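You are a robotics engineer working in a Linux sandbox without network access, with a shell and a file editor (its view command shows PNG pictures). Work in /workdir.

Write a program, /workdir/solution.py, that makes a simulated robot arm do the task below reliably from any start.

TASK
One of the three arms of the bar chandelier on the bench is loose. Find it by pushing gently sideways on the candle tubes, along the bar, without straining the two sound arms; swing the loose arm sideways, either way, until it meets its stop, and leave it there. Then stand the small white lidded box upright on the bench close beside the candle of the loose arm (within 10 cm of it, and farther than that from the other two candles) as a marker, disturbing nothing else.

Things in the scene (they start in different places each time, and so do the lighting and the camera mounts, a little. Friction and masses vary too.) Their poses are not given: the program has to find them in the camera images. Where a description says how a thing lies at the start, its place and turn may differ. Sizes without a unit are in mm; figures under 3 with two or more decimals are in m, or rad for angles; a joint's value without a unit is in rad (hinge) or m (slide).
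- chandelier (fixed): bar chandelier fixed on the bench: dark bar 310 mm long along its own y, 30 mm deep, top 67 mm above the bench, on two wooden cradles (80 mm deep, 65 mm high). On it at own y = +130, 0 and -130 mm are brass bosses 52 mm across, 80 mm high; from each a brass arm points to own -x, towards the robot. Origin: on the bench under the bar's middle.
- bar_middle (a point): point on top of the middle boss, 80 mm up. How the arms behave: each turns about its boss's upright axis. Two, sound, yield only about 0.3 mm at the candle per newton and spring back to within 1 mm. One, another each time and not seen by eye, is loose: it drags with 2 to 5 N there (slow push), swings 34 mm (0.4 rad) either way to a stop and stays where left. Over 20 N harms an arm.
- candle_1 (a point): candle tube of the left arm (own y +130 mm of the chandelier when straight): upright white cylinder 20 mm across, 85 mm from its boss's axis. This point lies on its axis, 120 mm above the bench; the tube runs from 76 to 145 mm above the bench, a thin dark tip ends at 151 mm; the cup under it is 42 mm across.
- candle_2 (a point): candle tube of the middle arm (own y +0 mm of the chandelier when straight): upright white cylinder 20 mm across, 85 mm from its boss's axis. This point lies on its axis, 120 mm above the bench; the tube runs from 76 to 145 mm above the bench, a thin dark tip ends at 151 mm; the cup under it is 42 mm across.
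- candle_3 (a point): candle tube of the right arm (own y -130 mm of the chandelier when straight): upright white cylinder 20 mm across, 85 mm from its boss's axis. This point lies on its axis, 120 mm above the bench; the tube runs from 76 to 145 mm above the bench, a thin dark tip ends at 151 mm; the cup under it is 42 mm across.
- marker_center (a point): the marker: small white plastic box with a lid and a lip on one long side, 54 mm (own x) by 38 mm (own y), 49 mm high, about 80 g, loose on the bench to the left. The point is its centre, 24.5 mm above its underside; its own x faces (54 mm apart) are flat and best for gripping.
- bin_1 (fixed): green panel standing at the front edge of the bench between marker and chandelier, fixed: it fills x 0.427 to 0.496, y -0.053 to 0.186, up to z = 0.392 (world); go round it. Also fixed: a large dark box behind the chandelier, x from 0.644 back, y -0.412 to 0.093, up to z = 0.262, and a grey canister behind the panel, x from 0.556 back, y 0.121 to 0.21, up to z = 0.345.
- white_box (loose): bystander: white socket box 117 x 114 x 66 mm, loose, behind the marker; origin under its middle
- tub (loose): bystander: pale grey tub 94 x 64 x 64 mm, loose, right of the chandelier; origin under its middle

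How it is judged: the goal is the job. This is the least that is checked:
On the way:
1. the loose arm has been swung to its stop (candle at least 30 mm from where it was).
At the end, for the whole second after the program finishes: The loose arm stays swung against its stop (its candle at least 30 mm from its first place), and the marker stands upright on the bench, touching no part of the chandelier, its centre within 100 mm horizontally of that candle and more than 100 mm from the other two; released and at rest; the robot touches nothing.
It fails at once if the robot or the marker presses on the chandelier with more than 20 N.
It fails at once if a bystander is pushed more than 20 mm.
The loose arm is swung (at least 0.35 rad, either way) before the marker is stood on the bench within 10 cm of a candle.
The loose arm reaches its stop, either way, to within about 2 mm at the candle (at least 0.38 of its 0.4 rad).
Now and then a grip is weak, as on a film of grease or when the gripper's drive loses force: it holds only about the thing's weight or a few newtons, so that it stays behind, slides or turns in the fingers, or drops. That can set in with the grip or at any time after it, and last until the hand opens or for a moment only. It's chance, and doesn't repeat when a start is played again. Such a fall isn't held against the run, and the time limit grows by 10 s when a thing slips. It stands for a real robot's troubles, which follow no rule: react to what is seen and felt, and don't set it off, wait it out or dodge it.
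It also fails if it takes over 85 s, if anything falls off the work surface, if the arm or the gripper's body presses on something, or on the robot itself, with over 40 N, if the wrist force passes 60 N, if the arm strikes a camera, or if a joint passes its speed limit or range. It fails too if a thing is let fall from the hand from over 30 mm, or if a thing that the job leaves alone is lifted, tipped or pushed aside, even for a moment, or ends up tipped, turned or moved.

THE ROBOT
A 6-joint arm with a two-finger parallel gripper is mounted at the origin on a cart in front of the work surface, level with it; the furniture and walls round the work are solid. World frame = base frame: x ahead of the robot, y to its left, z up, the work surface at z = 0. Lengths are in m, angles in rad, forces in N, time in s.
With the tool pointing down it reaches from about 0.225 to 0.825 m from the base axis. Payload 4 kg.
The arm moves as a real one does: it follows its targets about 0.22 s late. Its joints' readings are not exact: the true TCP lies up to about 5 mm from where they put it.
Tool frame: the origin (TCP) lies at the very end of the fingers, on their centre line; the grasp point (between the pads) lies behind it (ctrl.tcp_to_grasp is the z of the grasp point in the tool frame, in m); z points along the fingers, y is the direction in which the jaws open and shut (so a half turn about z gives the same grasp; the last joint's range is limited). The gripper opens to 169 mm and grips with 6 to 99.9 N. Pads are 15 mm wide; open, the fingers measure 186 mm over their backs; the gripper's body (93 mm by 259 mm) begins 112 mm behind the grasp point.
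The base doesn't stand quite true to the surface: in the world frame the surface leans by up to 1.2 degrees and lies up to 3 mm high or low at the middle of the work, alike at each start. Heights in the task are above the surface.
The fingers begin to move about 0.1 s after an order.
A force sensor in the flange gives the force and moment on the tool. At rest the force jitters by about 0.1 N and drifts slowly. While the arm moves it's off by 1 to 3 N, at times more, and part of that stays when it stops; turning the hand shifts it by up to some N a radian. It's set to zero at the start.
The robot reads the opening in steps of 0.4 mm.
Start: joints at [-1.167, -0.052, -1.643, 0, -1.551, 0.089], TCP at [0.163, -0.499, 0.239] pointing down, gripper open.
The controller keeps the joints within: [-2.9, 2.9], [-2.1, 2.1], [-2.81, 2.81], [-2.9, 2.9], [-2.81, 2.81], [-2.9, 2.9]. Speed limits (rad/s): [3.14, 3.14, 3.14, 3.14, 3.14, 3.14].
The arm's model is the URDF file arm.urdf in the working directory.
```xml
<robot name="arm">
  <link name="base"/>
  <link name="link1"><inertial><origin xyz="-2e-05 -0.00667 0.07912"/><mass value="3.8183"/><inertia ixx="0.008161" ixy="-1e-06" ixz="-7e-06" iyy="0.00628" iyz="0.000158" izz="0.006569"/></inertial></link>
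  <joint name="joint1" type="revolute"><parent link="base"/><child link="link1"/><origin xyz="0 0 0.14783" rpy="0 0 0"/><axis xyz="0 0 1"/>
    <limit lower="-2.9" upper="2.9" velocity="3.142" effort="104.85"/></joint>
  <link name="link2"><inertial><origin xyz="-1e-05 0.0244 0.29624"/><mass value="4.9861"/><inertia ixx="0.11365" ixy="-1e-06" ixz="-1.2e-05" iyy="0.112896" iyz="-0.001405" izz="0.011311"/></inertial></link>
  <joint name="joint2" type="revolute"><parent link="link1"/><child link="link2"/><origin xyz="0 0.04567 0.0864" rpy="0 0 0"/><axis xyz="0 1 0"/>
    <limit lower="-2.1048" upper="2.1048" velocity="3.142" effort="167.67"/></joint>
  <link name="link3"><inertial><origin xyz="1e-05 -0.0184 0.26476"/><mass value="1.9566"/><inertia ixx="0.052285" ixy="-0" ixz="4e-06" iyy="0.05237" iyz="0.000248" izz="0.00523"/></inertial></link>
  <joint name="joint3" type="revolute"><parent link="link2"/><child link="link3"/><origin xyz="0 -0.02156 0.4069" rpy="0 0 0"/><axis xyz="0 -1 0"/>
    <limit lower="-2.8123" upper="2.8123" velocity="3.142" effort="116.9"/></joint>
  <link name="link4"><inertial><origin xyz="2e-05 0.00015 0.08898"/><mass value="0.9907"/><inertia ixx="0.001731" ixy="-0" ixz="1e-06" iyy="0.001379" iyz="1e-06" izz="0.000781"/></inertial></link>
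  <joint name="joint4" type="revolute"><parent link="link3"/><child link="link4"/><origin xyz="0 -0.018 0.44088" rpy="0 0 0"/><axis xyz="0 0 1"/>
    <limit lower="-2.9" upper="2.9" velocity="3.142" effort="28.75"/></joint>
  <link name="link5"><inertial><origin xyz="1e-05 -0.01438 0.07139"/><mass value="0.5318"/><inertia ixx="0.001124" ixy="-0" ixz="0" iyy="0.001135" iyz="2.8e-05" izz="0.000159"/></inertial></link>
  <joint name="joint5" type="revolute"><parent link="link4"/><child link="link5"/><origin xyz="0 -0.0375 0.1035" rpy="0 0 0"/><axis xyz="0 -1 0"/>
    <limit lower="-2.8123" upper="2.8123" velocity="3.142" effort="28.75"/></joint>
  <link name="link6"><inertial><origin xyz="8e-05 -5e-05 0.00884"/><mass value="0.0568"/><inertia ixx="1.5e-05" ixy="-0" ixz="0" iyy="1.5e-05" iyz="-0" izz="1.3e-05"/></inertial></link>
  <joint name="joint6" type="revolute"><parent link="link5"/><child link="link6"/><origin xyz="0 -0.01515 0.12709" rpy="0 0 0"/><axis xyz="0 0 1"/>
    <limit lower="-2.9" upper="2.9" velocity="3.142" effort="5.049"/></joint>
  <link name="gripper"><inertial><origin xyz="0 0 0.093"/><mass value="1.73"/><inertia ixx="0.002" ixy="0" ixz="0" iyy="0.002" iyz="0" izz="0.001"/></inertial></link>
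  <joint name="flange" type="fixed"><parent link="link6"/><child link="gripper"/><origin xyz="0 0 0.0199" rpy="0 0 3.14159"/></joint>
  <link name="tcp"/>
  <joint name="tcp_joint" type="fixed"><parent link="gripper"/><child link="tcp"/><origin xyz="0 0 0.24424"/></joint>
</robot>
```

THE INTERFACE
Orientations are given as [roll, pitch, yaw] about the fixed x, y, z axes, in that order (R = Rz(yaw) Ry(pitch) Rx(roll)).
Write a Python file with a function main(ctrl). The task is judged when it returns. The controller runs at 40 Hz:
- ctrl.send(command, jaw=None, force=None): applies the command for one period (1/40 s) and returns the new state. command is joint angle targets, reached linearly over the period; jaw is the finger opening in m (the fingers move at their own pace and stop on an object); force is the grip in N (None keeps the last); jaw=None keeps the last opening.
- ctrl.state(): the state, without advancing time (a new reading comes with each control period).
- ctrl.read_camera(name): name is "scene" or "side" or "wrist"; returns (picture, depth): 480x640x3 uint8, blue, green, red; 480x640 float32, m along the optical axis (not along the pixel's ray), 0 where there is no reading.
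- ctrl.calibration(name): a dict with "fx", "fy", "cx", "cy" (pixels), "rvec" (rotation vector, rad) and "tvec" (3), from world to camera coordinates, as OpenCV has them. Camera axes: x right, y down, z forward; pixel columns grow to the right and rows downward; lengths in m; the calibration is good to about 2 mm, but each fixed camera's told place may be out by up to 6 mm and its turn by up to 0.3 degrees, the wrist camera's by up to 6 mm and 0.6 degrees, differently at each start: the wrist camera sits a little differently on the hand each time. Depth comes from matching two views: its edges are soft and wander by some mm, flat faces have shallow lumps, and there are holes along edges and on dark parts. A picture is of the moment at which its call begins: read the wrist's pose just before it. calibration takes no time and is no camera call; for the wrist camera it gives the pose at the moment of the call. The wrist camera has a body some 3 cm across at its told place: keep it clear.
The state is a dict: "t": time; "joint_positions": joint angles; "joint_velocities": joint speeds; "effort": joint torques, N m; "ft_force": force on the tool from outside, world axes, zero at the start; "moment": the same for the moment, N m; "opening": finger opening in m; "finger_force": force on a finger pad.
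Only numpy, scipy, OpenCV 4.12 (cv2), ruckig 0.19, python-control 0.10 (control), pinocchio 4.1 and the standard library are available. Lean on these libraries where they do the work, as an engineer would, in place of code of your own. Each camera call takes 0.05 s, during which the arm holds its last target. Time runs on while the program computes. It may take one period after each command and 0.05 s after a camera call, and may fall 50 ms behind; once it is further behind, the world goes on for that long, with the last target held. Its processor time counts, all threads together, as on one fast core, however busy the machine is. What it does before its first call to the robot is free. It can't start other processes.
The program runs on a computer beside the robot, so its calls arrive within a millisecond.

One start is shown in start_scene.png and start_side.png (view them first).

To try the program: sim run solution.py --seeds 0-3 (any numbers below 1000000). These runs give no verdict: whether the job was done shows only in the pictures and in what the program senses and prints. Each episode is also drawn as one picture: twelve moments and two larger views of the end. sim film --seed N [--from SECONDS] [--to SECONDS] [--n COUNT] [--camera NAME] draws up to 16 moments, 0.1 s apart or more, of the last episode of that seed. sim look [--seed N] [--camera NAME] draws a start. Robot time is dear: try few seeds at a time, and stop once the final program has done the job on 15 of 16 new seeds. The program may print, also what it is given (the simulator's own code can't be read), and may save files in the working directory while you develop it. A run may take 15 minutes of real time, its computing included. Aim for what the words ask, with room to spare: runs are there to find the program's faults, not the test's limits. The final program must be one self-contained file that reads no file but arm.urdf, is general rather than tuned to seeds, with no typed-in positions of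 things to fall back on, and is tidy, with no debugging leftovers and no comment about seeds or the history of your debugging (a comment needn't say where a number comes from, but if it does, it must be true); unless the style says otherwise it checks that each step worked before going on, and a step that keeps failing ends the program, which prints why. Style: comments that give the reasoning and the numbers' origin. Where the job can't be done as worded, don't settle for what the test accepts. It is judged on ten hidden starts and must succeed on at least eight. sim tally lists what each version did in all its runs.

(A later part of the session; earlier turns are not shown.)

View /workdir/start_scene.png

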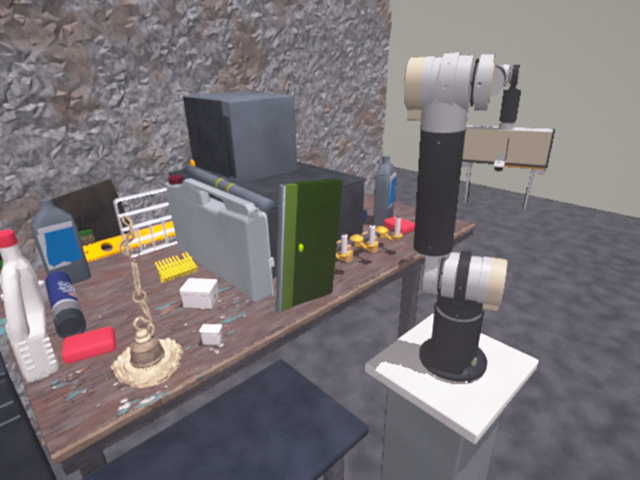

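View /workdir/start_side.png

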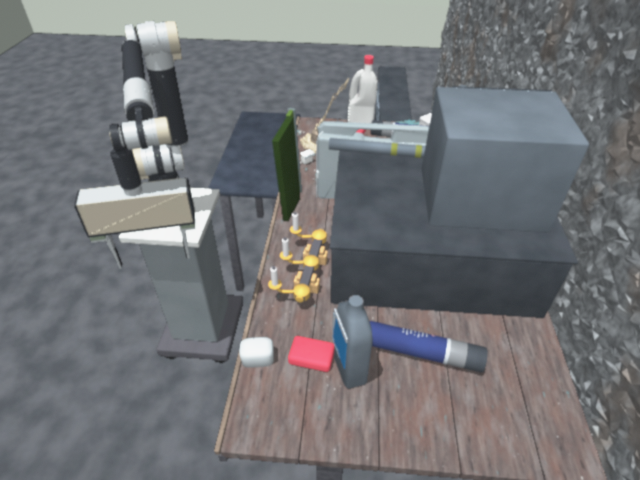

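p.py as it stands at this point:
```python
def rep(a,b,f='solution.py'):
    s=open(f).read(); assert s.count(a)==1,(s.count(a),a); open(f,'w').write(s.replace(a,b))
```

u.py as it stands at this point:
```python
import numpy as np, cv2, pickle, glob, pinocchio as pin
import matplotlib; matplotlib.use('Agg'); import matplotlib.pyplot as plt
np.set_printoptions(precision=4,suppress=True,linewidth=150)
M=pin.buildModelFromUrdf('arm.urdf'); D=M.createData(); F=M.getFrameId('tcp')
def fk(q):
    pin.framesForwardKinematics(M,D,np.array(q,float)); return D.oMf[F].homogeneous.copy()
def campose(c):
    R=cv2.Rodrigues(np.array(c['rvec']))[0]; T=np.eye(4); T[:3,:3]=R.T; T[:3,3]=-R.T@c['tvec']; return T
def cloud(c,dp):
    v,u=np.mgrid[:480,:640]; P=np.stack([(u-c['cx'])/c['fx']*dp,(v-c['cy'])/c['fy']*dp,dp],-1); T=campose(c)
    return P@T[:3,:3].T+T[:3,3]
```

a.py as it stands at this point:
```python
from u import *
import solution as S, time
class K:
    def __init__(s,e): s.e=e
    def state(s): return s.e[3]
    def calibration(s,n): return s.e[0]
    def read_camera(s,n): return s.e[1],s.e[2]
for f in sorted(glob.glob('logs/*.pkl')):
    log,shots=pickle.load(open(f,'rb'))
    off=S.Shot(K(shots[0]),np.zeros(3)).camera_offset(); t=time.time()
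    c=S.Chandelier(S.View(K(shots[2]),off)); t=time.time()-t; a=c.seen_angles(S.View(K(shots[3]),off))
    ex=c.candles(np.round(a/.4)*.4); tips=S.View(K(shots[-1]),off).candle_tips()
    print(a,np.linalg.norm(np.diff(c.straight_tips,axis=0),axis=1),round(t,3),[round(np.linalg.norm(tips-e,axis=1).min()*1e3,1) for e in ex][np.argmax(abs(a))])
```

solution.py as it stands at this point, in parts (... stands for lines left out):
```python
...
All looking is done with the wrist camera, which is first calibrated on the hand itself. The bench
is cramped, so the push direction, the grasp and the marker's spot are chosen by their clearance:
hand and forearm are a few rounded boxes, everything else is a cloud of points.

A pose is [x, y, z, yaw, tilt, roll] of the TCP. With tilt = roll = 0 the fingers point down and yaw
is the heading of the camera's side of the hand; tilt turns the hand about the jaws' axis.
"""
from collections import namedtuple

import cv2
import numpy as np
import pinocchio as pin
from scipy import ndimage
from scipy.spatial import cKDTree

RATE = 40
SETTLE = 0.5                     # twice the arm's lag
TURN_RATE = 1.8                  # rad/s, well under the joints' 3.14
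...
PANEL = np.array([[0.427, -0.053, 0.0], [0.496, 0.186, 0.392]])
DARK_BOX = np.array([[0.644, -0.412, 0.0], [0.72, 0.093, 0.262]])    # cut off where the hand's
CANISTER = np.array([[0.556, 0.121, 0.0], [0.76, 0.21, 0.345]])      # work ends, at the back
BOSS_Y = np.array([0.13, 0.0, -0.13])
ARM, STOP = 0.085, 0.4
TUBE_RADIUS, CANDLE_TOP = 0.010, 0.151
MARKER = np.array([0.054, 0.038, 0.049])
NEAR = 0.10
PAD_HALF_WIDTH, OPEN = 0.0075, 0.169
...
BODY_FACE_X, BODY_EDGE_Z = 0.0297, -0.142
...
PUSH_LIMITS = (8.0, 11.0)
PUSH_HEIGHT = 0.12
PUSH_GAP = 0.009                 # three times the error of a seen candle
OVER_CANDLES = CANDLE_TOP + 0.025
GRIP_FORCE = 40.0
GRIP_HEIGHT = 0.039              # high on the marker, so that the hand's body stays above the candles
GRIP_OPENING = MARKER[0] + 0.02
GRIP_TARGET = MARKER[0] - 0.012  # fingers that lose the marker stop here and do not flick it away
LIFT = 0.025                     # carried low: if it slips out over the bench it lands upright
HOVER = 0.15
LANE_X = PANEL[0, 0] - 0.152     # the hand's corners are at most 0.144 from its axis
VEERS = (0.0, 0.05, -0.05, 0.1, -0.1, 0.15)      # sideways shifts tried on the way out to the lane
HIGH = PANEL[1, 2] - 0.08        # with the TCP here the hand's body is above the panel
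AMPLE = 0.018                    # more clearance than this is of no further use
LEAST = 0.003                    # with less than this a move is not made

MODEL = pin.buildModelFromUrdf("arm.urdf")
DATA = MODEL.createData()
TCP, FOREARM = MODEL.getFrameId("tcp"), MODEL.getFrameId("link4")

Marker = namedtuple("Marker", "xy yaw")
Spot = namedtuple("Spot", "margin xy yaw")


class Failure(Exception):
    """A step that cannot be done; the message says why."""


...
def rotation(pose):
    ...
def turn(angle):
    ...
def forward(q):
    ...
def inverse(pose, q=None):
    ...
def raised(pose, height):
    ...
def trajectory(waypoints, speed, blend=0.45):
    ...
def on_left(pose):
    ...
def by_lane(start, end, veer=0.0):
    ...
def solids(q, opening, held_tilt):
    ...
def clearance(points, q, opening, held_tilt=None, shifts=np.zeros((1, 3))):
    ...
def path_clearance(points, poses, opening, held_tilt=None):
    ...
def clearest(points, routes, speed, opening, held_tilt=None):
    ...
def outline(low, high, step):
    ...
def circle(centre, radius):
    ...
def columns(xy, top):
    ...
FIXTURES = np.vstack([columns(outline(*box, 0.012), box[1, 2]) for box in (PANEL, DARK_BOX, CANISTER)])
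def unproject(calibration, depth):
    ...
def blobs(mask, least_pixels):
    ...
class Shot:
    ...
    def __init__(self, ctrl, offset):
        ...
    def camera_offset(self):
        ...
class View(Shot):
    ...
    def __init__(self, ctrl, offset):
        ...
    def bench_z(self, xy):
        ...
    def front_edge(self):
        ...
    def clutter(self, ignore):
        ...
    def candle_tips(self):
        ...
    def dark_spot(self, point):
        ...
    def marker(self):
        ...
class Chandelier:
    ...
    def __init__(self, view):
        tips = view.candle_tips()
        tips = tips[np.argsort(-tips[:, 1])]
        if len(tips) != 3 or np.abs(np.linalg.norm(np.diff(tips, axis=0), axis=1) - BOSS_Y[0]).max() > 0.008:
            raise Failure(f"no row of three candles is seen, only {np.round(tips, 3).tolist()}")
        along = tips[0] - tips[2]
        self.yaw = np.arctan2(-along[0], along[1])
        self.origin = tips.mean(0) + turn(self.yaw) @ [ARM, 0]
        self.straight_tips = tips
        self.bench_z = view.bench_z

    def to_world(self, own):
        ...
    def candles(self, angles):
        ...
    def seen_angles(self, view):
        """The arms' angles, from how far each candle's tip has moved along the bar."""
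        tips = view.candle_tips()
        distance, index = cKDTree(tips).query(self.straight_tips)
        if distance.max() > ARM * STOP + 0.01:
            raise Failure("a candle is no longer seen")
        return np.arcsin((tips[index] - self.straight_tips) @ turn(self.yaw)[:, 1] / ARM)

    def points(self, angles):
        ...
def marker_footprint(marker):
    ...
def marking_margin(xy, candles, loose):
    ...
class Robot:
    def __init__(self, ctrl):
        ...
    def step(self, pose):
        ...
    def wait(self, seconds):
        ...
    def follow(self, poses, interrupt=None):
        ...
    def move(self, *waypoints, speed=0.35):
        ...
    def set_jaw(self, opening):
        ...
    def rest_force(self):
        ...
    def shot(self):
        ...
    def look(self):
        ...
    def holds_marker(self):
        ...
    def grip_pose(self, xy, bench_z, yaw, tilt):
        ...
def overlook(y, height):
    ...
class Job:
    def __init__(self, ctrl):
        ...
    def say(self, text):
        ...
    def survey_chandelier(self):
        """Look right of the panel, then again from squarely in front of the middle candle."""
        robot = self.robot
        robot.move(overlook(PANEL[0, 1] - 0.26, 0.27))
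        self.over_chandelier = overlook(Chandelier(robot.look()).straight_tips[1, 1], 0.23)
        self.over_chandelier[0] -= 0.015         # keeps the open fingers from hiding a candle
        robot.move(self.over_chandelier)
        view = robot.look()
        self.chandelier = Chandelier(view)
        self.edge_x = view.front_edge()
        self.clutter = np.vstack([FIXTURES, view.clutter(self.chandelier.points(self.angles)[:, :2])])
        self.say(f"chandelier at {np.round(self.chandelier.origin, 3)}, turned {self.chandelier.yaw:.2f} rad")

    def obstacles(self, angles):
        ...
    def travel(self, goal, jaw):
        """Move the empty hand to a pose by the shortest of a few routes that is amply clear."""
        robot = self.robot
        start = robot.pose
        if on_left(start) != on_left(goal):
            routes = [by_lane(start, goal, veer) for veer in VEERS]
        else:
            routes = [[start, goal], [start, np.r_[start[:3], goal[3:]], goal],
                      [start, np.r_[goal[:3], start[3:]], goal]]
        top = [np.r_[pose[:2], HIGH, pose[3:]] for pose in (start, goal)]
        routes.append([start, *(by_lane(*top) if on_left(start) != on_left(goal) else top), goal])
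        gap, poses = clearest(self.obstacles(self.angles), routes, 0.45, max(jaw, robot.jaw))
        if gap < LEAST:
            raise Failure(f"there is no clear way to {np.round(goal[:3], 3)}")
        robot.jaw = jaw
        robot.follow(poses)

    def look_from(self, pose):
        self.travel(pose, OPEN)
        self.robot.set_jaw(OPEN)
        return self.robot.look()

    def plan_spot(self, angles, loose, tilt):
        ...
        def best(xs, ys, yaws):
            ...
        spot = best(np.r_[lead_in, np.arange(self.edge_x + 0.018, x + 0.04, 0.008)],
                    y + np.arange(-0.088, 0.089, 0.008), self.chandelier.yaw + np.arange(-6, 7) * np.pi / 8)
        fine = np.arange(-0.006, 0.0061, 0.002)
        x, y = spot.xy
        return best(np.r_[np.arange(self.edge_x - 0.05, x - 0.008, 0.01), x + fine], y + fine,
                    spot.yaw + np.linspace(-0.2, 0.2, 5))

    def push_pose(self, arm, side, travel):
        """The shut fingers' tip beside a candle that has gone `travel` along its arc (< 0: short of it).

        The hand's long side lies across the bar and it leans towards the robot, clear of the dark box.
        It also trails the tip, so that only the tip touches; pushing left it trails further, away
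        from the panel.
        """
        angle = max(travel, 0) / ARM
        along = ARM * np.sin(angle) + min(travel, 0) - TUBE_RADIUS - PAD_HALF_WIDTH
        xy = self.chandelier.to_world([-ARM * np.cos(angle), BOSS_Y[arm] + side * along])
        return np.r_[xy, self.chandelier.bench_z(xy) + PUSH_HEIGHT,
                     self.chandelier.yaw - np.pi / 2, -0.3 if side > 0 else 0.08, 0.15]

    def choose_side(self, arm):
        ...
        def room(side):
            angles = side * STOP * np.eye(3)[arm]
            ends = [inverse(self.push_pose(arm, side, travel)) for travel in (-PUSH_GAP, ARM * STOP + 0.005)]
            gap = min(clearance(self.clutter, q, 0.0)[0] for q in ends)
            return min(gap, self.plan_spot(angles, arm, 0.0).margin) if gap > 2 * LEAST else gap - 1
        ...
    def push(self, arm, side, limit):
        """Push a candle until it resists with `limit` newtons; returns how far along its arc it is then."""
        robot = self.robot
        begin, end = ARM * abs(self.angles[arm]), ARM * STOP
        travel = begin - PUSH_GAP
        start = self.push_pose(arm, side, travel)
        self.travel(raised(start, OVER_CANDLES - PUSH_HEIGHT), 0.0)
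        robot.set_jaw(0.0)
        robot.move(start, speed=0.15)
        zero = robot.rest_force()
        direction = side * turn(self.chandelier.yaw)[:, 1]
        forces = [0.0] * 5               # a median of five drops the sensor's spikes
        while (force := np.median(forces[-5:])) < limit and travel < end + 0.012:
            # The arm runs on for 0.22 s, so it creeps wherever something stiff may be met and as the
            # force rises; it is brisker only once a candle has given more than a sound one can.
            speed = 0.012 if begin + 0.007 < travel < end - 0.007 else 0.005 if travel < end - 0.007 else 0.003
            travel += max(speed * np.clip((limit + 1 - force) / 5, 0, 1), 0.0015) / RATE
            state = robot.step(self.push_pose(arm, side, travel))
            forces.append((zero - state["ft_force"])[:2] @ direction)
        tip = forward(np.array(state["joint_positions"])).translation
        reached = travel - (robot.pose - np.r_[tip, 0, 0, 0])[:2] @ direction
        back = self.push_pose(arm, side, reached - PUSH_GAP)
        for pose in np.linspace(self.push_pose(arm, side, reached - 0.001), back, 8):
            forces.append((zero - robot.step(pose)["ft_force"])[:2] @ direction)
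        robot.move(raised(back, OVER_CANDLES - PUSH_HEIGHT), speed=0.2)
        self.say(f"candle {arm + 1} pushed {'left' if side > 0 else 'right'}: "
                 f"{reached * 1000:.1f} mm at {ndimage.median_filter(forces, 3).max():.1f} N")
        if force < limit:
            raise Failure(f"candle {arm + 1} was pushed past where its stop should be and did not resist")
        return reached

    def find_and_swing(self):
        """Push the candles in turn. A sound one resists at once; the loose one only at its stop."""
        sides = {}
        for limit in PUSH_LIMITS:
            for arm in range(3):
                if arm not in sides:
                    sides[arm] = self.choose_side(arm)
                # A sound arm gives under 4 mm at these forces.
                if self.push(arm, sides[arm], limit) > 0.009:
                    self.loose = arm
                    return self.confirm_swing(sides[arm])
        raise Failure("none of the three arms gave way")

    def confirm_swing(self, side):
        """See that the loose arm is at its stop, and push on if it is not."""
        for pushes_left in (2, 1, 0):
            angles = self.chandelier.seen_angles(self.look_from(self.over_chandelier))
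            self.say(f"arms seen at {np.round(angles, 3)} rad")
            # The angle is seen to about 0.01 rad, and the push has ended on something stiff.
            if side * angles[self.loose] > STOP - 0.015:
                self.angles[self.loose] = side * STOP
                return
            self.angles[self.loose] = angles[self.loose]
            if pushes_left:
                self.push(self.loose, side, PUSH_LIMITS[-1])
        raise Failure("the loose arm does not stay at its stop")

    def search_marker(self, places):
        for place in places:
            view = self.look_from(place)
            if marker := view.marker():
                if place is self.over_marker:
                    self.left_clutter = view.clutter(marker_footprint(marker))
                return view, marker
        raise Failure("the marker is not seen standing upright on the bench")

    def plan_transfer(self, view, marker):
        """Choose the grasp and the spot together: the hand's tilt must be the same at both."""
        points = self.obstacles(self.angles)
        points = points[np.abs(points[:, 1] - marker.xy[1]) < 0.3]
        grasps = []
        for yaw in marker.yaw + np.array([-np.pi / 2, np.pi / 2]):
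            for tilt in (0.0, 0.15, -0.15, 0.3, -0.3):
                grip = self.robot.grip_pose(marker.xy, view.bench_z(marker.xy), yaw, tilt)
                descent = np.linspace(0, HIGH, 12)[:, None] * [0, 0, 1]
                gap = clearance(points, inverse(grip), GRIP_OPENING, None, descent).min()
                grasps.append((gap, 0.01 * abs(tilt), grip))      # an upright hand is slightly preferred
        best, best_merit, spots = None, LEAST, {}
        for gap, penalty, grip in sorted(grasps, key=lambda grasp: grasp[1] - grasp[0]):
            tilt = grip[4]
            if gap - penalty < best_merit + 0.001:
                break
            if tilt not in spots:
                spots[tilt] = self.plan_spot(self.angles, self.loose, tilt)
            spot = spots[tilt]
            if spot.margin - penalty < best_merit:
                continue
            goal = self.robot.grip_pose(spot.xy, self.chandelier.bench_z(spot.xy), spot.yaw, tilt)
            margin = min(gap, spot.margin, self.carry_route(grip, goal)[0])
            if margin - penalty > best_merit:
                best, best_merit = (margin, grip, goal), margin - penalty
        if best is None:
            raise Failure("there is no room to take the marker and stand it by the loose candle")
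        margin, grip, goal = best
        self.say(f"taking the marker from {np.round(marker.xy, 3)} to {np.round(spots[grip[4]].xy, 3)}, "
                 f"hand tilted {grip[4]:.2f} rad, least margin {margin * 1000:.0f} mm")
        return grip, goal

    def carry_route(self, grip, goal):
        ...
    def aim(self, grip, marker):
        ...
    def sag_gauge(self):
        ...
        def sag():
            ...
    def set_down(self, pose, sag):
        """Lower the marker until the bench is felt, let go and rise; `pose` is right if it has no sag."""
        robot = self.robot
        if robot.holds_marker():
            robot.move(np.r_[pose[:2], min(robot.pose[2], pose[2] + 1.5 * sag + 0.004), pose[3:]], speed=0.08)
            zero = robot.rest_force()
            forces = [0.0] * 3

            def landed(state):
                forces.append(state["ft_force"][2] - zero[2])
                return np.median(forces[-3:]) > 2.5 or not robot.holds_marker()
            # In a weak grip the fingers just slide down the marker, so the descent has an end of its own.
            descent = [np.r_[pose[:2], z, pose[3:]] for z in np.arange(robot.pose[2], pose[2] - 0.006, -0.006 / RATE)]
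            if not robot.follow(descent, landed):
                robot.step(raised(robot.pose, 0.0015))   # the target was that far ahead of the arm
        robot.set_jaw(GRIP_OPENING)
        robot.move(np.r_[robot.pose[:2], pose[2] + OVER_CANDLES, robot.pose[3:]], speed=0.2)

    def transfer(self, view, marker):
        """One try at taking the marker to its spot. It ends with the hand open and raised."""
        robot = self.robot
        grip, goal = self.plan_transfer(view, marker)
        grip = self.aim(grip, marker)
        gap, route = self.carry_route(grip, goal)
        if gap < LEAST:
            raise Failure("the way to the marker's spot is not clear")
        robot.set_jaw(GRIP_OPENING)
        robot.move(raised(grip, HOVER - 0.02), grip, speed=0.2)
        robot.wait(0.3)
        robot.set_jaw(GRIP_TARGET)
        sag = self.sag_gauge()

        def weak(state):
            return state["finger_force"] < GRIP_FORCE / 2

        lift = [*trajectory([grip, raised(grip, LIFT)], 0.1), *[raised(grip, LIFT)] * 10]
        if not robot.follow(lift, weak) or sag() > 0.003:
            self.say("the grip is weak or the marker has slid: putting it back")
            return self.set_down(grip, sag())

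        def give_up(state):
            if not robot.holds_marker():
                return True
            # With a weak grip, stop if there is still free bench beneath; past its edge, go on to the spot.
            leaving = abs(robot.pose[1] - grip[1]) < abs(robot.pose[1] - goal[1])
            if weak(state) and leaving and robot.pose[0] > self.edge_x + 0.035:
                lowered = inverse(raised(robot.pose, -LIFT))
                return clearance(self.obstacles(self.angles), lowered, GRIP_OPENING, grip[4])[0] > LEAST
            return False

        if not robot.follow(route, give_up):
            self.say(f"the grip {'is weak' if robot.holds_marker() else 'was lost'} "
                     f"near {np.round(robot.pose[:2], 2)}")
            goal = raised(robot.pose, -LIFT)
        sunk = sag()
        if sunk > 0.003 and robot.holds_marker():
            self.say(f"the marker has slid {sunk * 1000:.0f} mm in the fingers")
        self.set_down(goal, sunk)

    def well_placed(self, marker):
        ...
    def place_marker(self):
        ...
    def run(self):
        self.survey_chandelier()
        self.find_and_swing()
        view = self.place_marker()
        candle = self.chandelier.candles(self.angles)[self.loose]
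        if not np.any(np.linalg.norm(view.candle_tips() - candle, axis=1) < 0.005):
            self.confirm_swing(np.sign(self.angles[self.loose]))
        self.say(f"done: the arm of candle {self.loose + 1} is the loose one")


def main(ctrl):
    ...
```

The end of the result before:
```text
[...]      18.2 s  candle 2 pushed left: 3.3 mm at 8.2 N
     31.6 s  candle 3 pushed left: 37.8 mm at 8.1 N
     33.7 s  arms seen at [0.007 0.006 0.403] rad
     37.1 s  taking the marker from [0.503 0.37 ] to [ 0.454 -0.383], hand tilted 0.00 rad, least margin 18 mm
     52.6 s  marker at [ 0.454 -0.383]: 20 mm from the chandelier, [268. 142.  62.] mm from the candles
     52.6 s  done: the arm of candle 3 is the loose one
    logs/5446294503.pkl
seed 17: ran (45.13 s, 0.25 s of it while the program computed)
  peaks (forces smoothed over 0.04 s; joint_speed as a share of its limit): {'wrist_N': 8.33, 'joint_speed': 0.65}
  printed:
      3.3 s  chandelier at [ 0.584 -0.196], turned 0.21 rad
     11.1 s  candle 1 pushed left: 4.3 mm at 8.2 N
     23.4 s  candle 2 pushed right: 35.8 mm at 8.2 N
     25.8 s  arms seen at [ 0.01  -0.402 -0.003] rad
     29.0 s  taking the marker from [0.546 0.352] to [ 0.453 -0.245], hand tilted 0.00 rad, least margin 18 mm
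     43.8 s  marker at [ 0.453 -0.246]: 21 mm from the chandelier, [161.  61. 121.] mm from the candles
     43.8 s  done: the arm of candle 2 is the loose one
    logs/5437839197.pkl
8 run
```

```bash
cd /workdir; python3 - <<'E'
from p import rep
rep('''        tips = view.candle_tips()
        tips = tips[np.argsort(-tips[:, 1])]
        if len(tips) != 3 or np.abs(np.linalg.norm(np.diff(tips, axis=0), axis=1) - BOSS_Y[0]).max() > 0.008:
            raise Failure(f"no row of three candles is seen, only {np.round(tips, 3).tolist()}")
''','''        def misfit(row):
            spacings = np.linalg.norm(np.diff(row, axis=0), axis=1)
            return max(*np.abs(spacings - BOSS_Y[0]), np.linalg.norm(row[1] - row.mean(0)))

        # A corner of something taller can pass for a tip, but not for one of an even, straight row.
        seen = sorted(view.candle_tips(), key=lambda tip: -tip[1])
        tips = min(map(np.array, combinations(seen, 3)), key=misfit, default=None)
        if tips is None or misfit(tips) > 0.006:
            raise Failure(f"no row of three candles is seen, only {np.round(seen, 3).tolist()}")
''')
rep("from collections import namedtuple\n","from collections import namedtuple\nfrom itertools import combinations\n")
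rep('''                # A sound arm gives under 4 mm at these forces.
                if self.push(arm, sides[arm], limit) > 0.009:''','''                # A sound arm gives under 4 mm at these forces, the loose one 34 mm.
                if self.push(arm, sides[arm], limit) > ARM * STOP / 2:''')
rep("begin + 0.007 < travel","begin + 0.009 < travel")
E
cat > mc.py <<'E'
from u import *
import solution as S, time, sys, multiprocessing as mp
class K:
    tcp_to_grasp=-.0115
    def __init__(s,e): s.e=e; s.qs=[]; s.jaw=.169
    def state(s): return s.e[3]
    def calibration(s,n): return s.e[0]
    def read_camera(s,n): return s.e[1],s.e[2]
    def send(s,q,j,f): s.qs.append((q,j)); return s.e[3]
log,shots=pickle.load(open('logs/5437839197.pkl','rb'))
j=S.Job(K(shots[0])); off=j.robot.camera_offset; j.say=lambda t:None
v=S.View(K(shots[2]),off); ch=j.chandelier=S.Chandelier(v); j.edge_x=v.front_edge()
l2,s2=pickle.load(open('logs/5113304626.pkl','rb')); v2=S.View(K(s2[2]),S.Shot(K(s2[0]),np.zeros(3)).camera_offset()); cl=v2.clutter(S.Chandelier(v2).points(np.zeros(3))[:,:2])
vm=S.View(K(shots[4]),off); j.left_clutter=vm.clutter(S.marker_footprint(vm.marker()))
tub=(cl[:,0]<.535)&(cl[:,1]<-.55)
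def one(seed):
    r=np.random.default_rng(seed)
    while 1:
        ch.origin=np.array([r.uniform(.51,.61),r.uniform(-.385,-.18)]); ch.yaw=r.uniform(-.25,.25); c=cl.copy(); c[tub,1]+=r.uniform(0,.08); j.clutter=np.vstack([S.FIXTURES,c])
        p=ch.points(np.zeros(3)); m=S.Marker(np.array([r.uniform(.45,.58),r.uniform(.25,.45)]),r.uniform(-.5,.4))
        if S.cKDTree(j.clutter[:,:2]).query(p[:,:2])[0].min()>.008 and S.cKDTree(j.left_clutter[:,:2]).query(S.marker_footprint(m))[0].min()>.015: break
    arm=seed%3; j.angles=np.zeros(3); out=dict(seed=seed,o=ch.origin.round(3),yaw=round(ch.yaw,2),arm=arm,m=np.r_[m.xy,m.yaw].round(3)); R=j.robot
    oc=S.overlook(ch.candles(j.angles)[1,1],.23); oc[0]-=.015; R.pose=oc; R.q=S.inverse(oc); R.jaw=.169
    gaps=[]; cle=S.clearest
    def spy(*a,**k):
        g=cle(*a,**k); gaps.append(g[0]); return g
    try:
        S.clearest=spy
        for a in range(arm+1):
            side=j.choose_side(a); j.travel(S.raised(j.push_pose(a,side,-.009),.056),0.)
            end=.036 if a==arm else .003
            gaps.append(min(S.clearance(j.clutter,S.inverse(j.push_pose(a,side,t)),0)[0] for t in(-.009,end)))
            R.pose=S.raised(j.push_pose(a,side,end-.009),.056); R.q=S.inverse(R.pose)
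        j.travel(oc,.169); j.loose=arm; j.angles=side*.4*np.eye(3)[arm]; j.travel(j.over_marker,.169); out['side']=side; out['g1']=round(min(gaps),4); S.clearest=cle
        msg=[]; j.say=msg.append; grip,goal=j.plan_transfer(vm,m); out['margin']=int(msg[0].split()[-2]); gaps.clear(); S.clearest=spy
        j.travel(S.raised(grip,.15),.074); R.pose=S.raised(goal,.176); R.q=S.inverse(R.pose); j.travel(R.pose,.169); j.travel(oc,.169)
        gaps.append(S.clearance(j.obstacles(j.angles),S.inverse(goal),.074,None,np.linspace(0,.18,20)[:,None]*[0,0,1]).min()); out['g2']=round(min(gaps),4)
    except S.Failure as e: out['fail']=str(e)
    S.clearest=cle
    return out
with mp.Pool(4) as p: res=p.map(one,range(300))
bad=[o for o in res if 'fail' in o or o['margin']<9 or o['g1']<.009 or o['g2']<.009]
for o in bad: print(o)
print(len(bad),sum('fail' in o for o in res))
l,s=pickle.load(open('logs/5314604147.pkl','rb')); print(S.Chandelier(S.View(K(s[1]),off)).origin)
E
OMP_NUM_THREADS=1 OPENBLAS_NUM_THREADS=1 python3 mc.py | sed 's/np.float64//g;s/array//g'
```

```text
{'seed': 9, 'o': ([ 0.516, -0.359]), 'yaw': 0.23, 'arm': 0, 'm': ([0.479, 0.325, 0.061]), 'side': -1, 'g1': 0.018, 'margin': 8, 'g2': (0.0084)}
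{'seed': 15, 'o': ([ 0.579, -0.218]), 'yaw': -0.08, 'arm': 0, 'm': ([0.524, 0.279, 0.147]), 'fail': 'there is no clear way to [ 0.397 -0.211  0.23 ]'}
{'seed': 17, 'o': ([ 0.571, -0.234]), 'yaw': -0.24, 'arm': 2, 'm': ([0.529, 0.267, 0.398]), 'side': 1, 'g1': (0.004), 'margin': 18, 'g2': 0.018}
{'seed': 18, 'o': ([ 0.55 , -0.238]), 'yaw': -0.11, 'arm': 0, 'm': ([0.576, 0.363, 0.08 ]), 'side': 1, 'g1': (0.0015), 'margin': 14, 'g2': (0.0145)}
{'seed': 20, 'o': ([ 0.538, -0.29 ]), 'yaw': -0.19, 'arm': 2, 'm': ([ 0.503,  0.264, -0.411]), 'side': -1, 'g1': 0.018, 'margin': 9, 'g2': (0.0067)}
{'seed': 34, 'o': ([ 0.541, -0.247]), 'yaw': 0.06, 'arm': 1, 'm': ([0.544, 0.252, 0.27 ]), 'side': -1, 'g1': 0.018, 'fail': 'there is no room to take the marker and stand it by the loose candle'}
{'seed': 36, 'o': ([ 0.528, -0.303]), 'yaw': 0.2, 'arm': 0, 'm': ([ 0.539,  0.352, -0.018]), 'side': 1, 'g1': 0.018, 'margin': 8, 'g2': (0.0083)}
{'seed': 41, 'o': ([ 0.57 , -0.316]), 'yaw': 0.06, 'arm': 2, 'm': ([ 0.562,  0.318, -0.114]), 'side': 1, 'g1': 0.018, 'fail': 'there is no room to take the marker and stand it by the loose candle'}
{'seed': 52, 'o': ([ 0.512, -0.335]), 'yaw': 0.22, 'arm': 1, 'm': ([ 0.512,  0.273, -0.429]), 'side': 1, 'g1': 0.018, 'fail': 'there is no room to take the marker and stand it by the loose candle'}
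{'seed': 63, 'o': ([ 0.539, -0.3  ]), 'yaw': 0.24, 'arm': 0, 'm': ([ 0.513,  0.286, -0.163]), 'side': 1, 'g1': 0.018, 'margin': 9, 'g2': (0.0087)}
{'seed': 72, 'o': ([ 0.515, -0.325]), 'yaw': 0.23, 'arm': 0, 'm': ([ 0.495,  0.387, -0.093]), 'side': -1, 'g1': 0.018, 'margin': 7, 'g2': (0.0135)}
{'seed': 79, 'o': ([ 0.547, -0.364]), 'yaw': 0.06, 'arm': 1, 'm': ([ 0.53 ,  0.272, -0.463]), 'side': 1, 'g1': 0.018, 'margin': 11, 'g2': (0.0081)}
{'seed': 84, 'o': ([ 0.583, -0.2  ]), 'yaw': 0.12, 'arm': 0, 'm': ([0.48 , 0.397, 0.084]), 'fail': 'there is no clear way to [ 0.397 -0.211  0.23 ]'}
{'seed': 87, 'o': ([ 0.567, -0.224]), 'yaw': -0.16, 'arm': 0, 'm': ([ 0.506,  0.288, -0.015]), 'fail': 'there is no clear way to [ 0.397 -0.211  0.23 ]'}
{'seed': 88, 'o': ([ 0.531, -0.241]), 'yaw': 0.09, 'arm': 1, 'm': ([ 0.536,  0.274, -0.344]), 'side': 1, 'g1': (0.0143), 'margin': 10, 'g2': (0.0088)}
{'seed': 102, 'o': ([ 0.526, -0.265]), 'yaw': 0.16, 'arm': 0, 'm': ([0.539, 0.343, 0.302]), 'side': 1, 'g1': 0.018, 'margin': 8, 'g2': (0.0083)}
{'seed': 119, 'o': ([ 0.512, -0.27 ]), 'yaw': 0.24, 'arm': 2, 'm': ([0.565, 0.29 , 0.104]), 'side': 1, 'g1': 0.018, 'margin': 5, 'g2': (0.0152)}
{'seed': 122, 'o': ([ 0.568, -0.314]), 'yaw': 0.2, 'arm': 2, 'm': ([0.559, 0.307, 0.247]), 'side': 1, 'g1': 0.018, 'margin': 6, 'g2': 0.018}
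{'seed': 132, 'o': ([ 0.524, -0.22 ]), 'yaw': 0.12, 'arm': 0, 'm': ([ 0.559,  0.372, -0.016]), 'side': 1, 'g1': (0.0079), 'margin': 9, 'g2': (0.0087)}
{'seed': 138, 'o': ([ 0.567, -0.224]), 'yaw': 0.03, 'arm': 0, 'm': ([0.562, 0.368, 0.085]), 'side': 1, 'g1': (0.0056), 'margin': 14, 'g2': (0.0151)}
{'seed': 147, 'o': ([ 0.58 , -0.303]), 'yaw': -0.21, 'arm': 0, 'm': ([ 0.466,  0.251, -0.499]), 'side': 1, 'g1': (0.015), 'fail': 'there is no room to take the marker and stand it by the loose candle'}
{'seed': 148, 'o': ([ 0.539, -0.33 ]), 'yaw': -0.03, 'arm': 1, 'm': ([ 0.566,  0.261, -0.229]), 'side': 1, 'g1': 0.018, 'margin': 9, 'g2': (0.0085)}
{'seed': 178, 'o': ([ 0.584, -0.36 ]), 'yaw': -0.13, 'arm': 1, 'm': ([0.57 , 0.297, 0.345]), 'side': 1, 'g1': 0.018, 'fail': 'there is no room to take the marker and stand it by the loose candle'}
{'seed': 185, 'o': ([ 0.532, -0.275]), 'yaw': -0.07, 'arm': 2, 'm': ([ 0.492,  0.286, -0.478]), 'side': 1, 'g1': 0.018, 'margin': 6, 'g2': (0.0042)}
{'seed': 186, 'o': ([ 0.561, -0.289]), 'yaw': 0.19, 'arm': 0, 'm': ([ 0.567,  0.306, -0.045]), 'side': 1, 'g1': 0.018, 'fail': 'there is no room to take the marker and stand it by the loose candle'}
{'seed': 189, 'o': ([ 0.559, -0.356]), 'yaw': -0.02, 'arm': 0, 'm': ([ 0.468,  0.256, -0.328]), 'side': -1, 'g1': 0.018, 'margin': 10, 'g2': (0.0072)}
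{'seed': 192, 'o': ([ 0.576, -0.261]), 'yaw': -0.25, 'arm': 0, 'm': ([ 0.575,  0.38 , -0.26 ]), 'fail': 'there is no clear way to [ 0.397 -0.24   0.23 ]'}
{'seed': 195, 'o': ([ 0.513, -0.368]), 'yaw': 0.14, 'arm': 0, 'm': ([ 0.529,  0.284, -0.35 ]), 'side': -1, 'g1': 0.018, 'margin': 10, 'g2': (0.0074)}
{'seed': 197, 'o': ([ 0.512, -0.383]), 'yaw': -0.19, 'arm': 2, 'm': ([ 0.461,  0.257, -0.301]), 'side': 1, 'g1': 0.018, 'fail': 'there is no room to take the marker and stand it by the loose candle'}
{'seed': 199, 'o': ([ 0.517, -0.312]), 'yaw': -0.1, 'arm': 1, 'm': ([0.57 , 0.283, 0.374]), 'side': -1, 'g1': 0.018, 'fail': 'there is no room to take the marker and stand it by the loose candle'}
{'seed': 201, 'o': ([ 0.564, -0.203]), 'yaw': 0.23, 'arm': 0, 'm': ([ 0.523,  0.281, -0.498]), 'side': 1, 'g1': (0.0003), 'margin': 8, 'g2': (0.0097)}
{'seed': 204, 'o': ([ 0.564, -0.219]), 'yaw': 0.06, 'arm': 0, 'm': ([ 0.451,  0.29 , -0.447]), 'side': 1, 'g1': (0.0037), 'margin': 6, 'g2': (0.0057)}
{'seed': 213, 'o': ([ 0.575, -0.24 ]), 'yaw': -0.05, 'arm': 0, 'm': ([0.501, 0.417, 0.262]), 'side': 1, 'g1': (0.0107), 'margin': 17, 'fail': 'there is no clear way to [ 0.446 -0.129  0.206]'}
{'seed': 227, 'o': ([ 0.56 , -0.285]), 'yaw': -0.16, 'arm': 2, 'm': ([ 0.561,  0.319, -0.45 ]), 'side': 1, 'g1': 0.018, 'margin': 5, 'g2': 0.018}
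{'seed': 237, 'o': ([ 0.558, -0.368]), 'yaw': -0.15, 'arm': 0, 'm': ([ 0.557,  0.267, -0.458]), 'side': 1, 'g1': 0.018, 'fail': 'there is no room to take the marker and stand it by the loose candle'}
{'seed': 239, 'o': ([ 0.512, -0.335]), 'yaw': 0.11, 'arm': 2, 'm': ([ 0.566,  0.3  , -0.185]), 'side': 1, 'g1': 0.018, 'margin': 5, 'g2': (0.0053)}
{'seed': 243, 'o': ([ 0.557, -0.205]), 'yaw': 0.16, 'arm': 0, 'm': ([ 0.488,  0.316, -0.136]), 'side': 1, 'g1': (0.0), 'margin': 11, 'g2': (0.0114)}
{'seed': 244, 'o': ([ 0.519, -0.294]), 'yaw': -0.08, 'arm': 1, 'm': ([ 0.482,  0.256, -0.114]), 'side': 1, 'g1': 0.018, 'margin': 8, 'g2': (0.0105)}
{'seed': 248, 'o': ([ 0.575, -0.235]), 'yaw': -0.23, 'arm': 2, 'm': ([0.549, 0.316, 0.275]), 'side': 1, 'g1': (0.0069), 'margin': 15, 'g2': 0.018}
{'seed': 258, 'o': ([ 0.545, -0.205]), 'yaw': 0.13, 'arm': 0, 'm': ([0.522, 0.426, 0.04 ]), 'fail': 'there is no clear way to [ 0.397 -0.216  0.23 ]'}
{'seed': 268, 'o': ([ 0.527, -0.337]), 'yaw': -0.07, 'arm': 1, 'm': ([ 0.534,  0.266, -0.407]), 'side': 1, 'g1': 0.018, 'fail': 'there is no room to take the marker and stand it by the loose candle'}
{'seed': 270, 'o': ([ 0.549, -0.213]), 'yaw': -0.01, 'arm': 0, 'm': ([0.468, 0.285, 0.173]), 'side': 1, 'g1': (0.0), 'margin': 13, 'g2': 0.018}
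{'seed': 273, 'o': ([ 0.529, -0.219]), 'yaw': 0.08, 'arm': 0, 'm': ([0.576, 0.413, 0.27 ]), 'side': 1, 'g1': (0.0065), 'margin': 10, 'g2': (0.0126)}
{'seed': 276, 'o': ([ 0.524, -0.316]), 'yaw': 0.18, 'arm': 0, 'm': ([ 0.459,  0.331, -0.034]), 'side': 1, 'g1': 0.018, 'margin': 8, 'g2': (0.0086)}
{'seed': 285, 'o': ([ 0.514, -0.336]), 'yaw': 0.23, 'arm': 0, 'm': ([ 0.492,  0.432, -0.277]), 'side': -1, 'g1': 0.018, 'margin': 5, 'g2': (0.0056)}
{'seed': 286, 'o': ([ 0.553, -0.227]), 'yaw': -0.21, 'arm': 1, 'm': ([ 0.532,  0.423, -0.15 ]), 'side': -1, 'g1': (0.0065), 'margin': 16, 'g2': (0.0165)}
{'seed': 288, 'o': ([ 0.539, -0.254]), 'yaw': -0.21, 'arm': 0, 'm': ([ 0.455,  0.324, -0.222]), 'side': 1, 'g1': (0.0037), 'margin': 15, 'g2': (0.0156)}
{'seed': 291, 'o': ([ 0.529, -0.286]), 'yaw': 0.12, 'arm': 0, 'm': ([ 0.521,  0.261, -0.311]), 'side': 1, 'g1': 0.018, 'fail': 'there is no room to take the marker and stand it by the loose candle'}
48 17
[ 0.5918 -0.2664]
```

```bash
cd /workdir; python3 - <<'E'
from p import rep
rep('''        """Move the empty hand to a pose by the shortest of a few routes that is amply clear."""''',
'''        """Move the empty hand to a pose by the simplest route that is amply clear, and set the jaws."""''')
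rep("routes, 0.45, max(jaw, robot.jaw))","routes, 0.45, robot.jaw)")
rep('''        robot.jaw = jaw
        robot.follow(poses)
''','''        robot.jaw = min(jaw, robot.jaw)      # the fingers may close on the way, but open only at its end
        robot.follow(poses)
        robot.set_jaw(jaw)
''')
rep('''        self.travel(pose, OPEN)
        self.robot.set_jaw(OPEN)
        return self.robot.look()
''','''        if not np.array_equal(pose, self.robot.pose):
            self.travel(pose, OPEN)
        return self.robot.look()
''')
rep('''PUSH_HEIGHT), 0.0)
        robot.set_jaw(0.0)
''','''PUSH_HEIGHT), 0.0)
''')
rep('''        robot.set_jaw(GRIP_OPENING)
        robot.move(raised(grip, HOVER''','''        robot.move(raised(grip, HOVER''')
rep("(0.0, 0.15, -0.15, 0.3, -0.3)","(0.0, 0.15, -0.15, 0.3, -0.3, 0.45, -0.45)")
s=open('solution.py').read()
a=s.index('    def push_pose'); b=s.index('        """Push a candle until')
s=s[:a]+'''    def push_pose(self, push, travel):
        """The shut fingers' tip beside a candle that has gone `travel` along its arc (< 0: short of it).

        The hand's long side lies across the bar and it leans towards the robot, clear of the dark box.
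        It also trails behind the tip, so that only the tip touches.
        """
        angle = max(travel, 0) / ARM
        along = ARM * np.sin(angle) + min(travel, 0) - TUBE_RADIUS - PAD_HALF_WIDTH * np.cos(push.trail)
        xy = self.chandelier.to_world([-ARM * np.cos(angle), BOSS_Y[push.arm] + push.side * along])
        return np.r_[xy, self.chandelier.bench_z(xy) + PUSH_HEIGHT,
                     self.chandelier.yaw - np.pi / 2, -push.side * push.trail, 0.15]

    def plan_push(self, arm):
        """The way of pushing an arm that leaves most room, for the push itself and then for the marker."""
        def hand_room(push):
            ends = [inverse(self.push_pose(push, travel)) for travel in (-PUSH_GAP, ARM * STOP + 0.005)]
            return min(clearance(self.clutter, q, 0.0)[0] for q in ends)

        def room(push):
            return min(hand_room(push), self.plan_spot(push.side * STOP * np.eye(3)[arm], arm, 0.0).margin)

        # Trailing far behind a push to the left keeps the hand away from the panel.
        pushes = [max(Push(arm, 1, 0.3), Push(arm, 1, 0.55), key=hand_room), Push(arm, -1, 0.08)]
        pushes = [push for push in pushes if hand_room(push) > LEAST]
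        if not pushes:
            raise Failure(f"there is no room to push candle {arm + 1}")
        return max(pushes, key=room)

    def push(self, push, limit):
'''+s[b:]
a=s.index('    def find_and_swing'); b=s.index('    def search_marker')
s=s[:a]+'''    def find_and_swing(self):
        """Push the candles in turn. A sound one resists at once; the loose one only at its stop."""
        for limit in PUSH_LIMITS:
            for arm in (1, 2, 0):        # the left one, which may be near the panel, only if need be
                push = self.plan_push(arm)
                # A sound arm gives under 4 mm at these forces, the loose one 34 mm.
                if self.push(push, limit) > ARM * STOP / 2:
                    self.loose = arm
                    return push
        raise Failure("none of the three arms gave way")

    def confirm_swing(self, push):
        """See that the loose arm is at its stop, and push on if it is not."""
        for pushes_left in (2, 1, 0):
            angles = self.chandelier.seen_angles(self.look_from(self.over_chandelier))
            self.say(f"arms seen at {np.round(angles, 3)} rad")
            # The angle is seen to about 0.01 rad, and the push has ended on something stiff.
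            if push.side * angles[push.arm] > STOP - 0.015:
                self.angles[push.arm] = push.side * STOP
                return
            self.angles[push.arm] = angles[push.arm]
            if pushes_left:
                self.push(push, PUSH_LIMITS[-1])
        raise Failure("the loose arm does not stay at its stop")

'''+s[b:]
s=s.replace("self.push_pose(arm, side, ","self.push_pose(push, ")
open('solution.py','w').write(s)
rep('''        robot = self.robot
        begin, end = ARM * abs(self.angles[arm]), ARM * STOP''','''        robot, arm, side = self.robot, push.arm, push.side
        begin, end = ARM * side * self.angles[arm], ARM * STOP''')
rep('''Spot = namedtuple''','''Push = namedtuple("Push", "arm side trail")      # side: +1 towards the chandelier's own +y (left), or -1
Spot = namedtuple''')
rep('''        self.find_and_swing()
''','''        push = self.find_and_swing()
        self.confirm_swing(push)
''')
rep("self.confirm_swing(np.sign(self.angles[self.loose]))","self.confirm_swing(push)")
s=open('mc.py').read()
s=s.replace("for a in range(arm+1):","for a in [1,2,0][:[1,2,0].index(arm)+1]:").replace("side=j.choose_side(a);","pu=j.plan_push(a); side=pu.side;").replace("push_pose(a,side,","push_pose(pu,").replace("j.travel(R.pose,.169); ","R.jaw=.074; ")
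s=s.replace("tub=(","lc=j.left_clutter.copy(); wb=(lc[:,0]>.58)&(lc[:,1]<.44)&(lc[:,2]<.1); print('white box from x',lc[wb,0].min())\ntub=(").replace("        if S.cKD","        j.left_clutter=lc.copy(); j.left_clutter[wb,0]+=max(0,m.xy[0]+.07-lc[wb,0].min())\n        if S.cKD")
open('mc.py','w').write(s)
E
OMP_NUM_THREADS=1 OPENBLAS_NUM_THREADS=1 python3 mc.py | sed 's/np.float64//g;s/array//g'
python3 - <<'E'
from u import *
ims=[]
for f in sorted(glob.glob('logs/*.pkl')):
    s=pickle.load(open(f,'rb'))[1]
    if len(s)>4: ims.append(s[4][1][:330,60:560])
ims+=[ims[0]*0]*(-len(ims)%4)
cv2.imwrite('o2.png',cv2.resize(np.vstack([np.hstack(ims[i:i+4]) for i in range(0,len(ims),4)]),None,fx=.8,fy=.8))
E
```

View /workdir/o2.png

```text
white box from x 0.6109317760383531
{'seed': 9, 'o': ([ 0.516, -0.359]), 'yaw': 0.23, 'arm': 0, 'm': ([0.479, 0.325, 0.061]), 'side': -1, 'g1': 0.018, 'margin': 8, 'g2': (0.0084)}
{'seed': 20, 'o': ([ 0.538, -0.29 ]), 'yaw': -0.19, 'arm': 2, 'm': ([ 0.503,  0.264, -0.411]), 'side': -1, 'g1': 0.018, 'margin': 9, 'g2': (0.0067)}
{'seed': 34, 'o': ([ 0.541, -0.247]), 'yaw': 0.06, 'arm': 1, 'm': ([0.544, 0.252, 0.27 ]), 'side': -1, 'g1': 0.018, 'margin': 9, 'g2': (0.0089)}
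{'seed': 36, 'o': ([ 0.528, -0.303]), 'yaw': 0.2, 'arm': 0, 'm': ([ 0.539,  0.352, -0.018]), 'side': 1, 'g1': 0.018, 'margin': 8, 'g2': (0.0083)}
{'seed': 52, 'o': ([ 0.512, -0.335]), 'yaw': 0.22, 'arm': 1, 'm': ([ 0.512,  0.273, -0.429]), 'side': 1, 'g1': 0.018, 'fail': 'there is no room to take the marker and stand it by the loose candle'}
{'seed': 56, 'o': ([ 0.583, -0.382]), 'yaw': 0.24, 'arm': 2, 'm': ([0.521, 0.297, 0.046]), 'fail': 'the pose [ 0.537 -0.553  0.121 -1.33  -0.55   0.15 ] is out of reach'}
{'seed': 63, 'o': ([ 0.539, -0.3  ]), 'yaw': 0.24, 'arm': 0, 'm': ([ 0.513,  0.286, -0.163]), 'side': 1, 'g1': 0.018, 'margin': 9, 'g2': (0.0087)}
{'seed': 72, 'o': ([ 0.515, -0.325]), 'yaw': 0.23, 'arm': 0, 'm': ([ 0.495,  0.387, -0.093]), 'side': -1, 'g1': 0.018, 'margin': 7, 'g2': (0.0135)}
{'seed': 79, 'o': ([ 0.547, -0.364]), 'yaw': 0.06, 'arm': 1, 'm': ([ 0.53 ,  0.272, -0.463]), 'side': 1, 'g1': 0.018, 'margin': 11, 'g2': (0.0081)}
{'seed': 88, 'o': ([ 0.531, -0.241]), 'yaw': 0.09, 'arm': 1, 'm': ([ 0.536,  0.274, -0.344]), 'side': 1, 'g1': 0.018, 'margin': 10, 'g2': (0.0088)}
{'seed': 93, 'o': ([ 0.554, -0.228]), 'yaw': -0.23, 'arm': 0, 'm': ([0.58 , 0.28 , 0.125]), 'side': 1, 'g1': (0.0058), 'margin': 16, 'g2': (0.0162)}
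{'seed': 102, 'o': ([ 0.526, -0.265]), 'yaw': 0.16, 'arm': 0, 'm': ([0.539, 0.343, 0.302]), 'side': 1, 'g1': 0.018, 'margin': 8, 'g2': (0.0083)}
{'seed': 132, 'o': ([ 0.524, -0.22 ]), 'yaw': 0.12, 'arm': 0, 'm': ([ 0.559,  0.372, -0.016]), 'side': 1, 'g1': 0.018, 'margin': 9, 'g2': (0.0087)}
{'seed': 147, 'o': ([ 0.58 , -0.303]), 'yaw': -0.21, 'arm': 0, 'm': ([ 0.466,  0.251, -0.499]), 'side': 1, 'g1': (0.0164), 'fail': 'there is no room to take the marker and stand it by the loose candle'}
{'seed': 189, 'o': ([ 0.559, -0.356]), 'yaw': -0.02, 'arm': 0, 'm': ([ 0.468,  0.256, -0.328]), 'side': -1, 'g1': 0.018, 'margin': 10, 'g2': (0.0072)}
{'seed': 197, 'o': ([ 0.512, -0.383]), 'yaw': -0.19, 'arm': 2, 'm': ([ 0.461,  0.257, -0.301]), 'side': 1, 'g1': 0.018, 'fail': 'there is no room to take the marker and stand it by the loose candle'}
{'seed': 201, 'o': ([ 0.564, -0.203]), 'yaw': 0.23, 'arm': 0, 'm': ([ 0.523,  0.281, -0.498]), 'side': 1, 'g1': 0.018, 'margin': 8, 'g2': (0.0097)}
{'seed': 237, 'o': ([ 0.558, -0.368]), 'yaw': -0.15, 'arm': 0, 'm': ([ 0.557,  0.267, -0.458]), 'side': 1, 'g1': 0.018, 'fail': 'there is no room to take the marker and stand it by the loose candle'}
{'seed': 268, 'o': ([ 0.527, -0.337]), 'yaw': -0.07, 'arm': 1, 'm': ([ 0.534,  0.266, -0.407]), 'side': 1, 'g1': 0.018, 'fail': 'there is no room to take the marker and stand it by the loose candle'}
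{'seed': 276, 'o': ([ 0.524, -0.316]), 'yaw': 0.18, 'arm': 0, 'm': ([ 0.459,  0.331, -0.034]), 'side': 1, 'g1': 0.018, 'margin': 8, 'g2': (0.0086)}
{'seed': 285, 'o': ([ 0.514, -0.336]), 'yaw': 0.23, 'arm': 0, 'm': ([ 0.492,  0.432, -0.277]), 'side': -1, 'g1': 0.018, 'margin': 5, 'g2': (0.0056)}
{'seed': 291, 'o': ([ 0.529, -0.286]), 'yaw': 0.12, 'arm': 0, 'm': ([ 0.521,  0.261, -0.311]), 'side': 1, 'g1': 0.018, 'fail': 'there is no room to take the marker and stand it by the loose candle'}
22 7
[ 0.5918 -0.2664]
```

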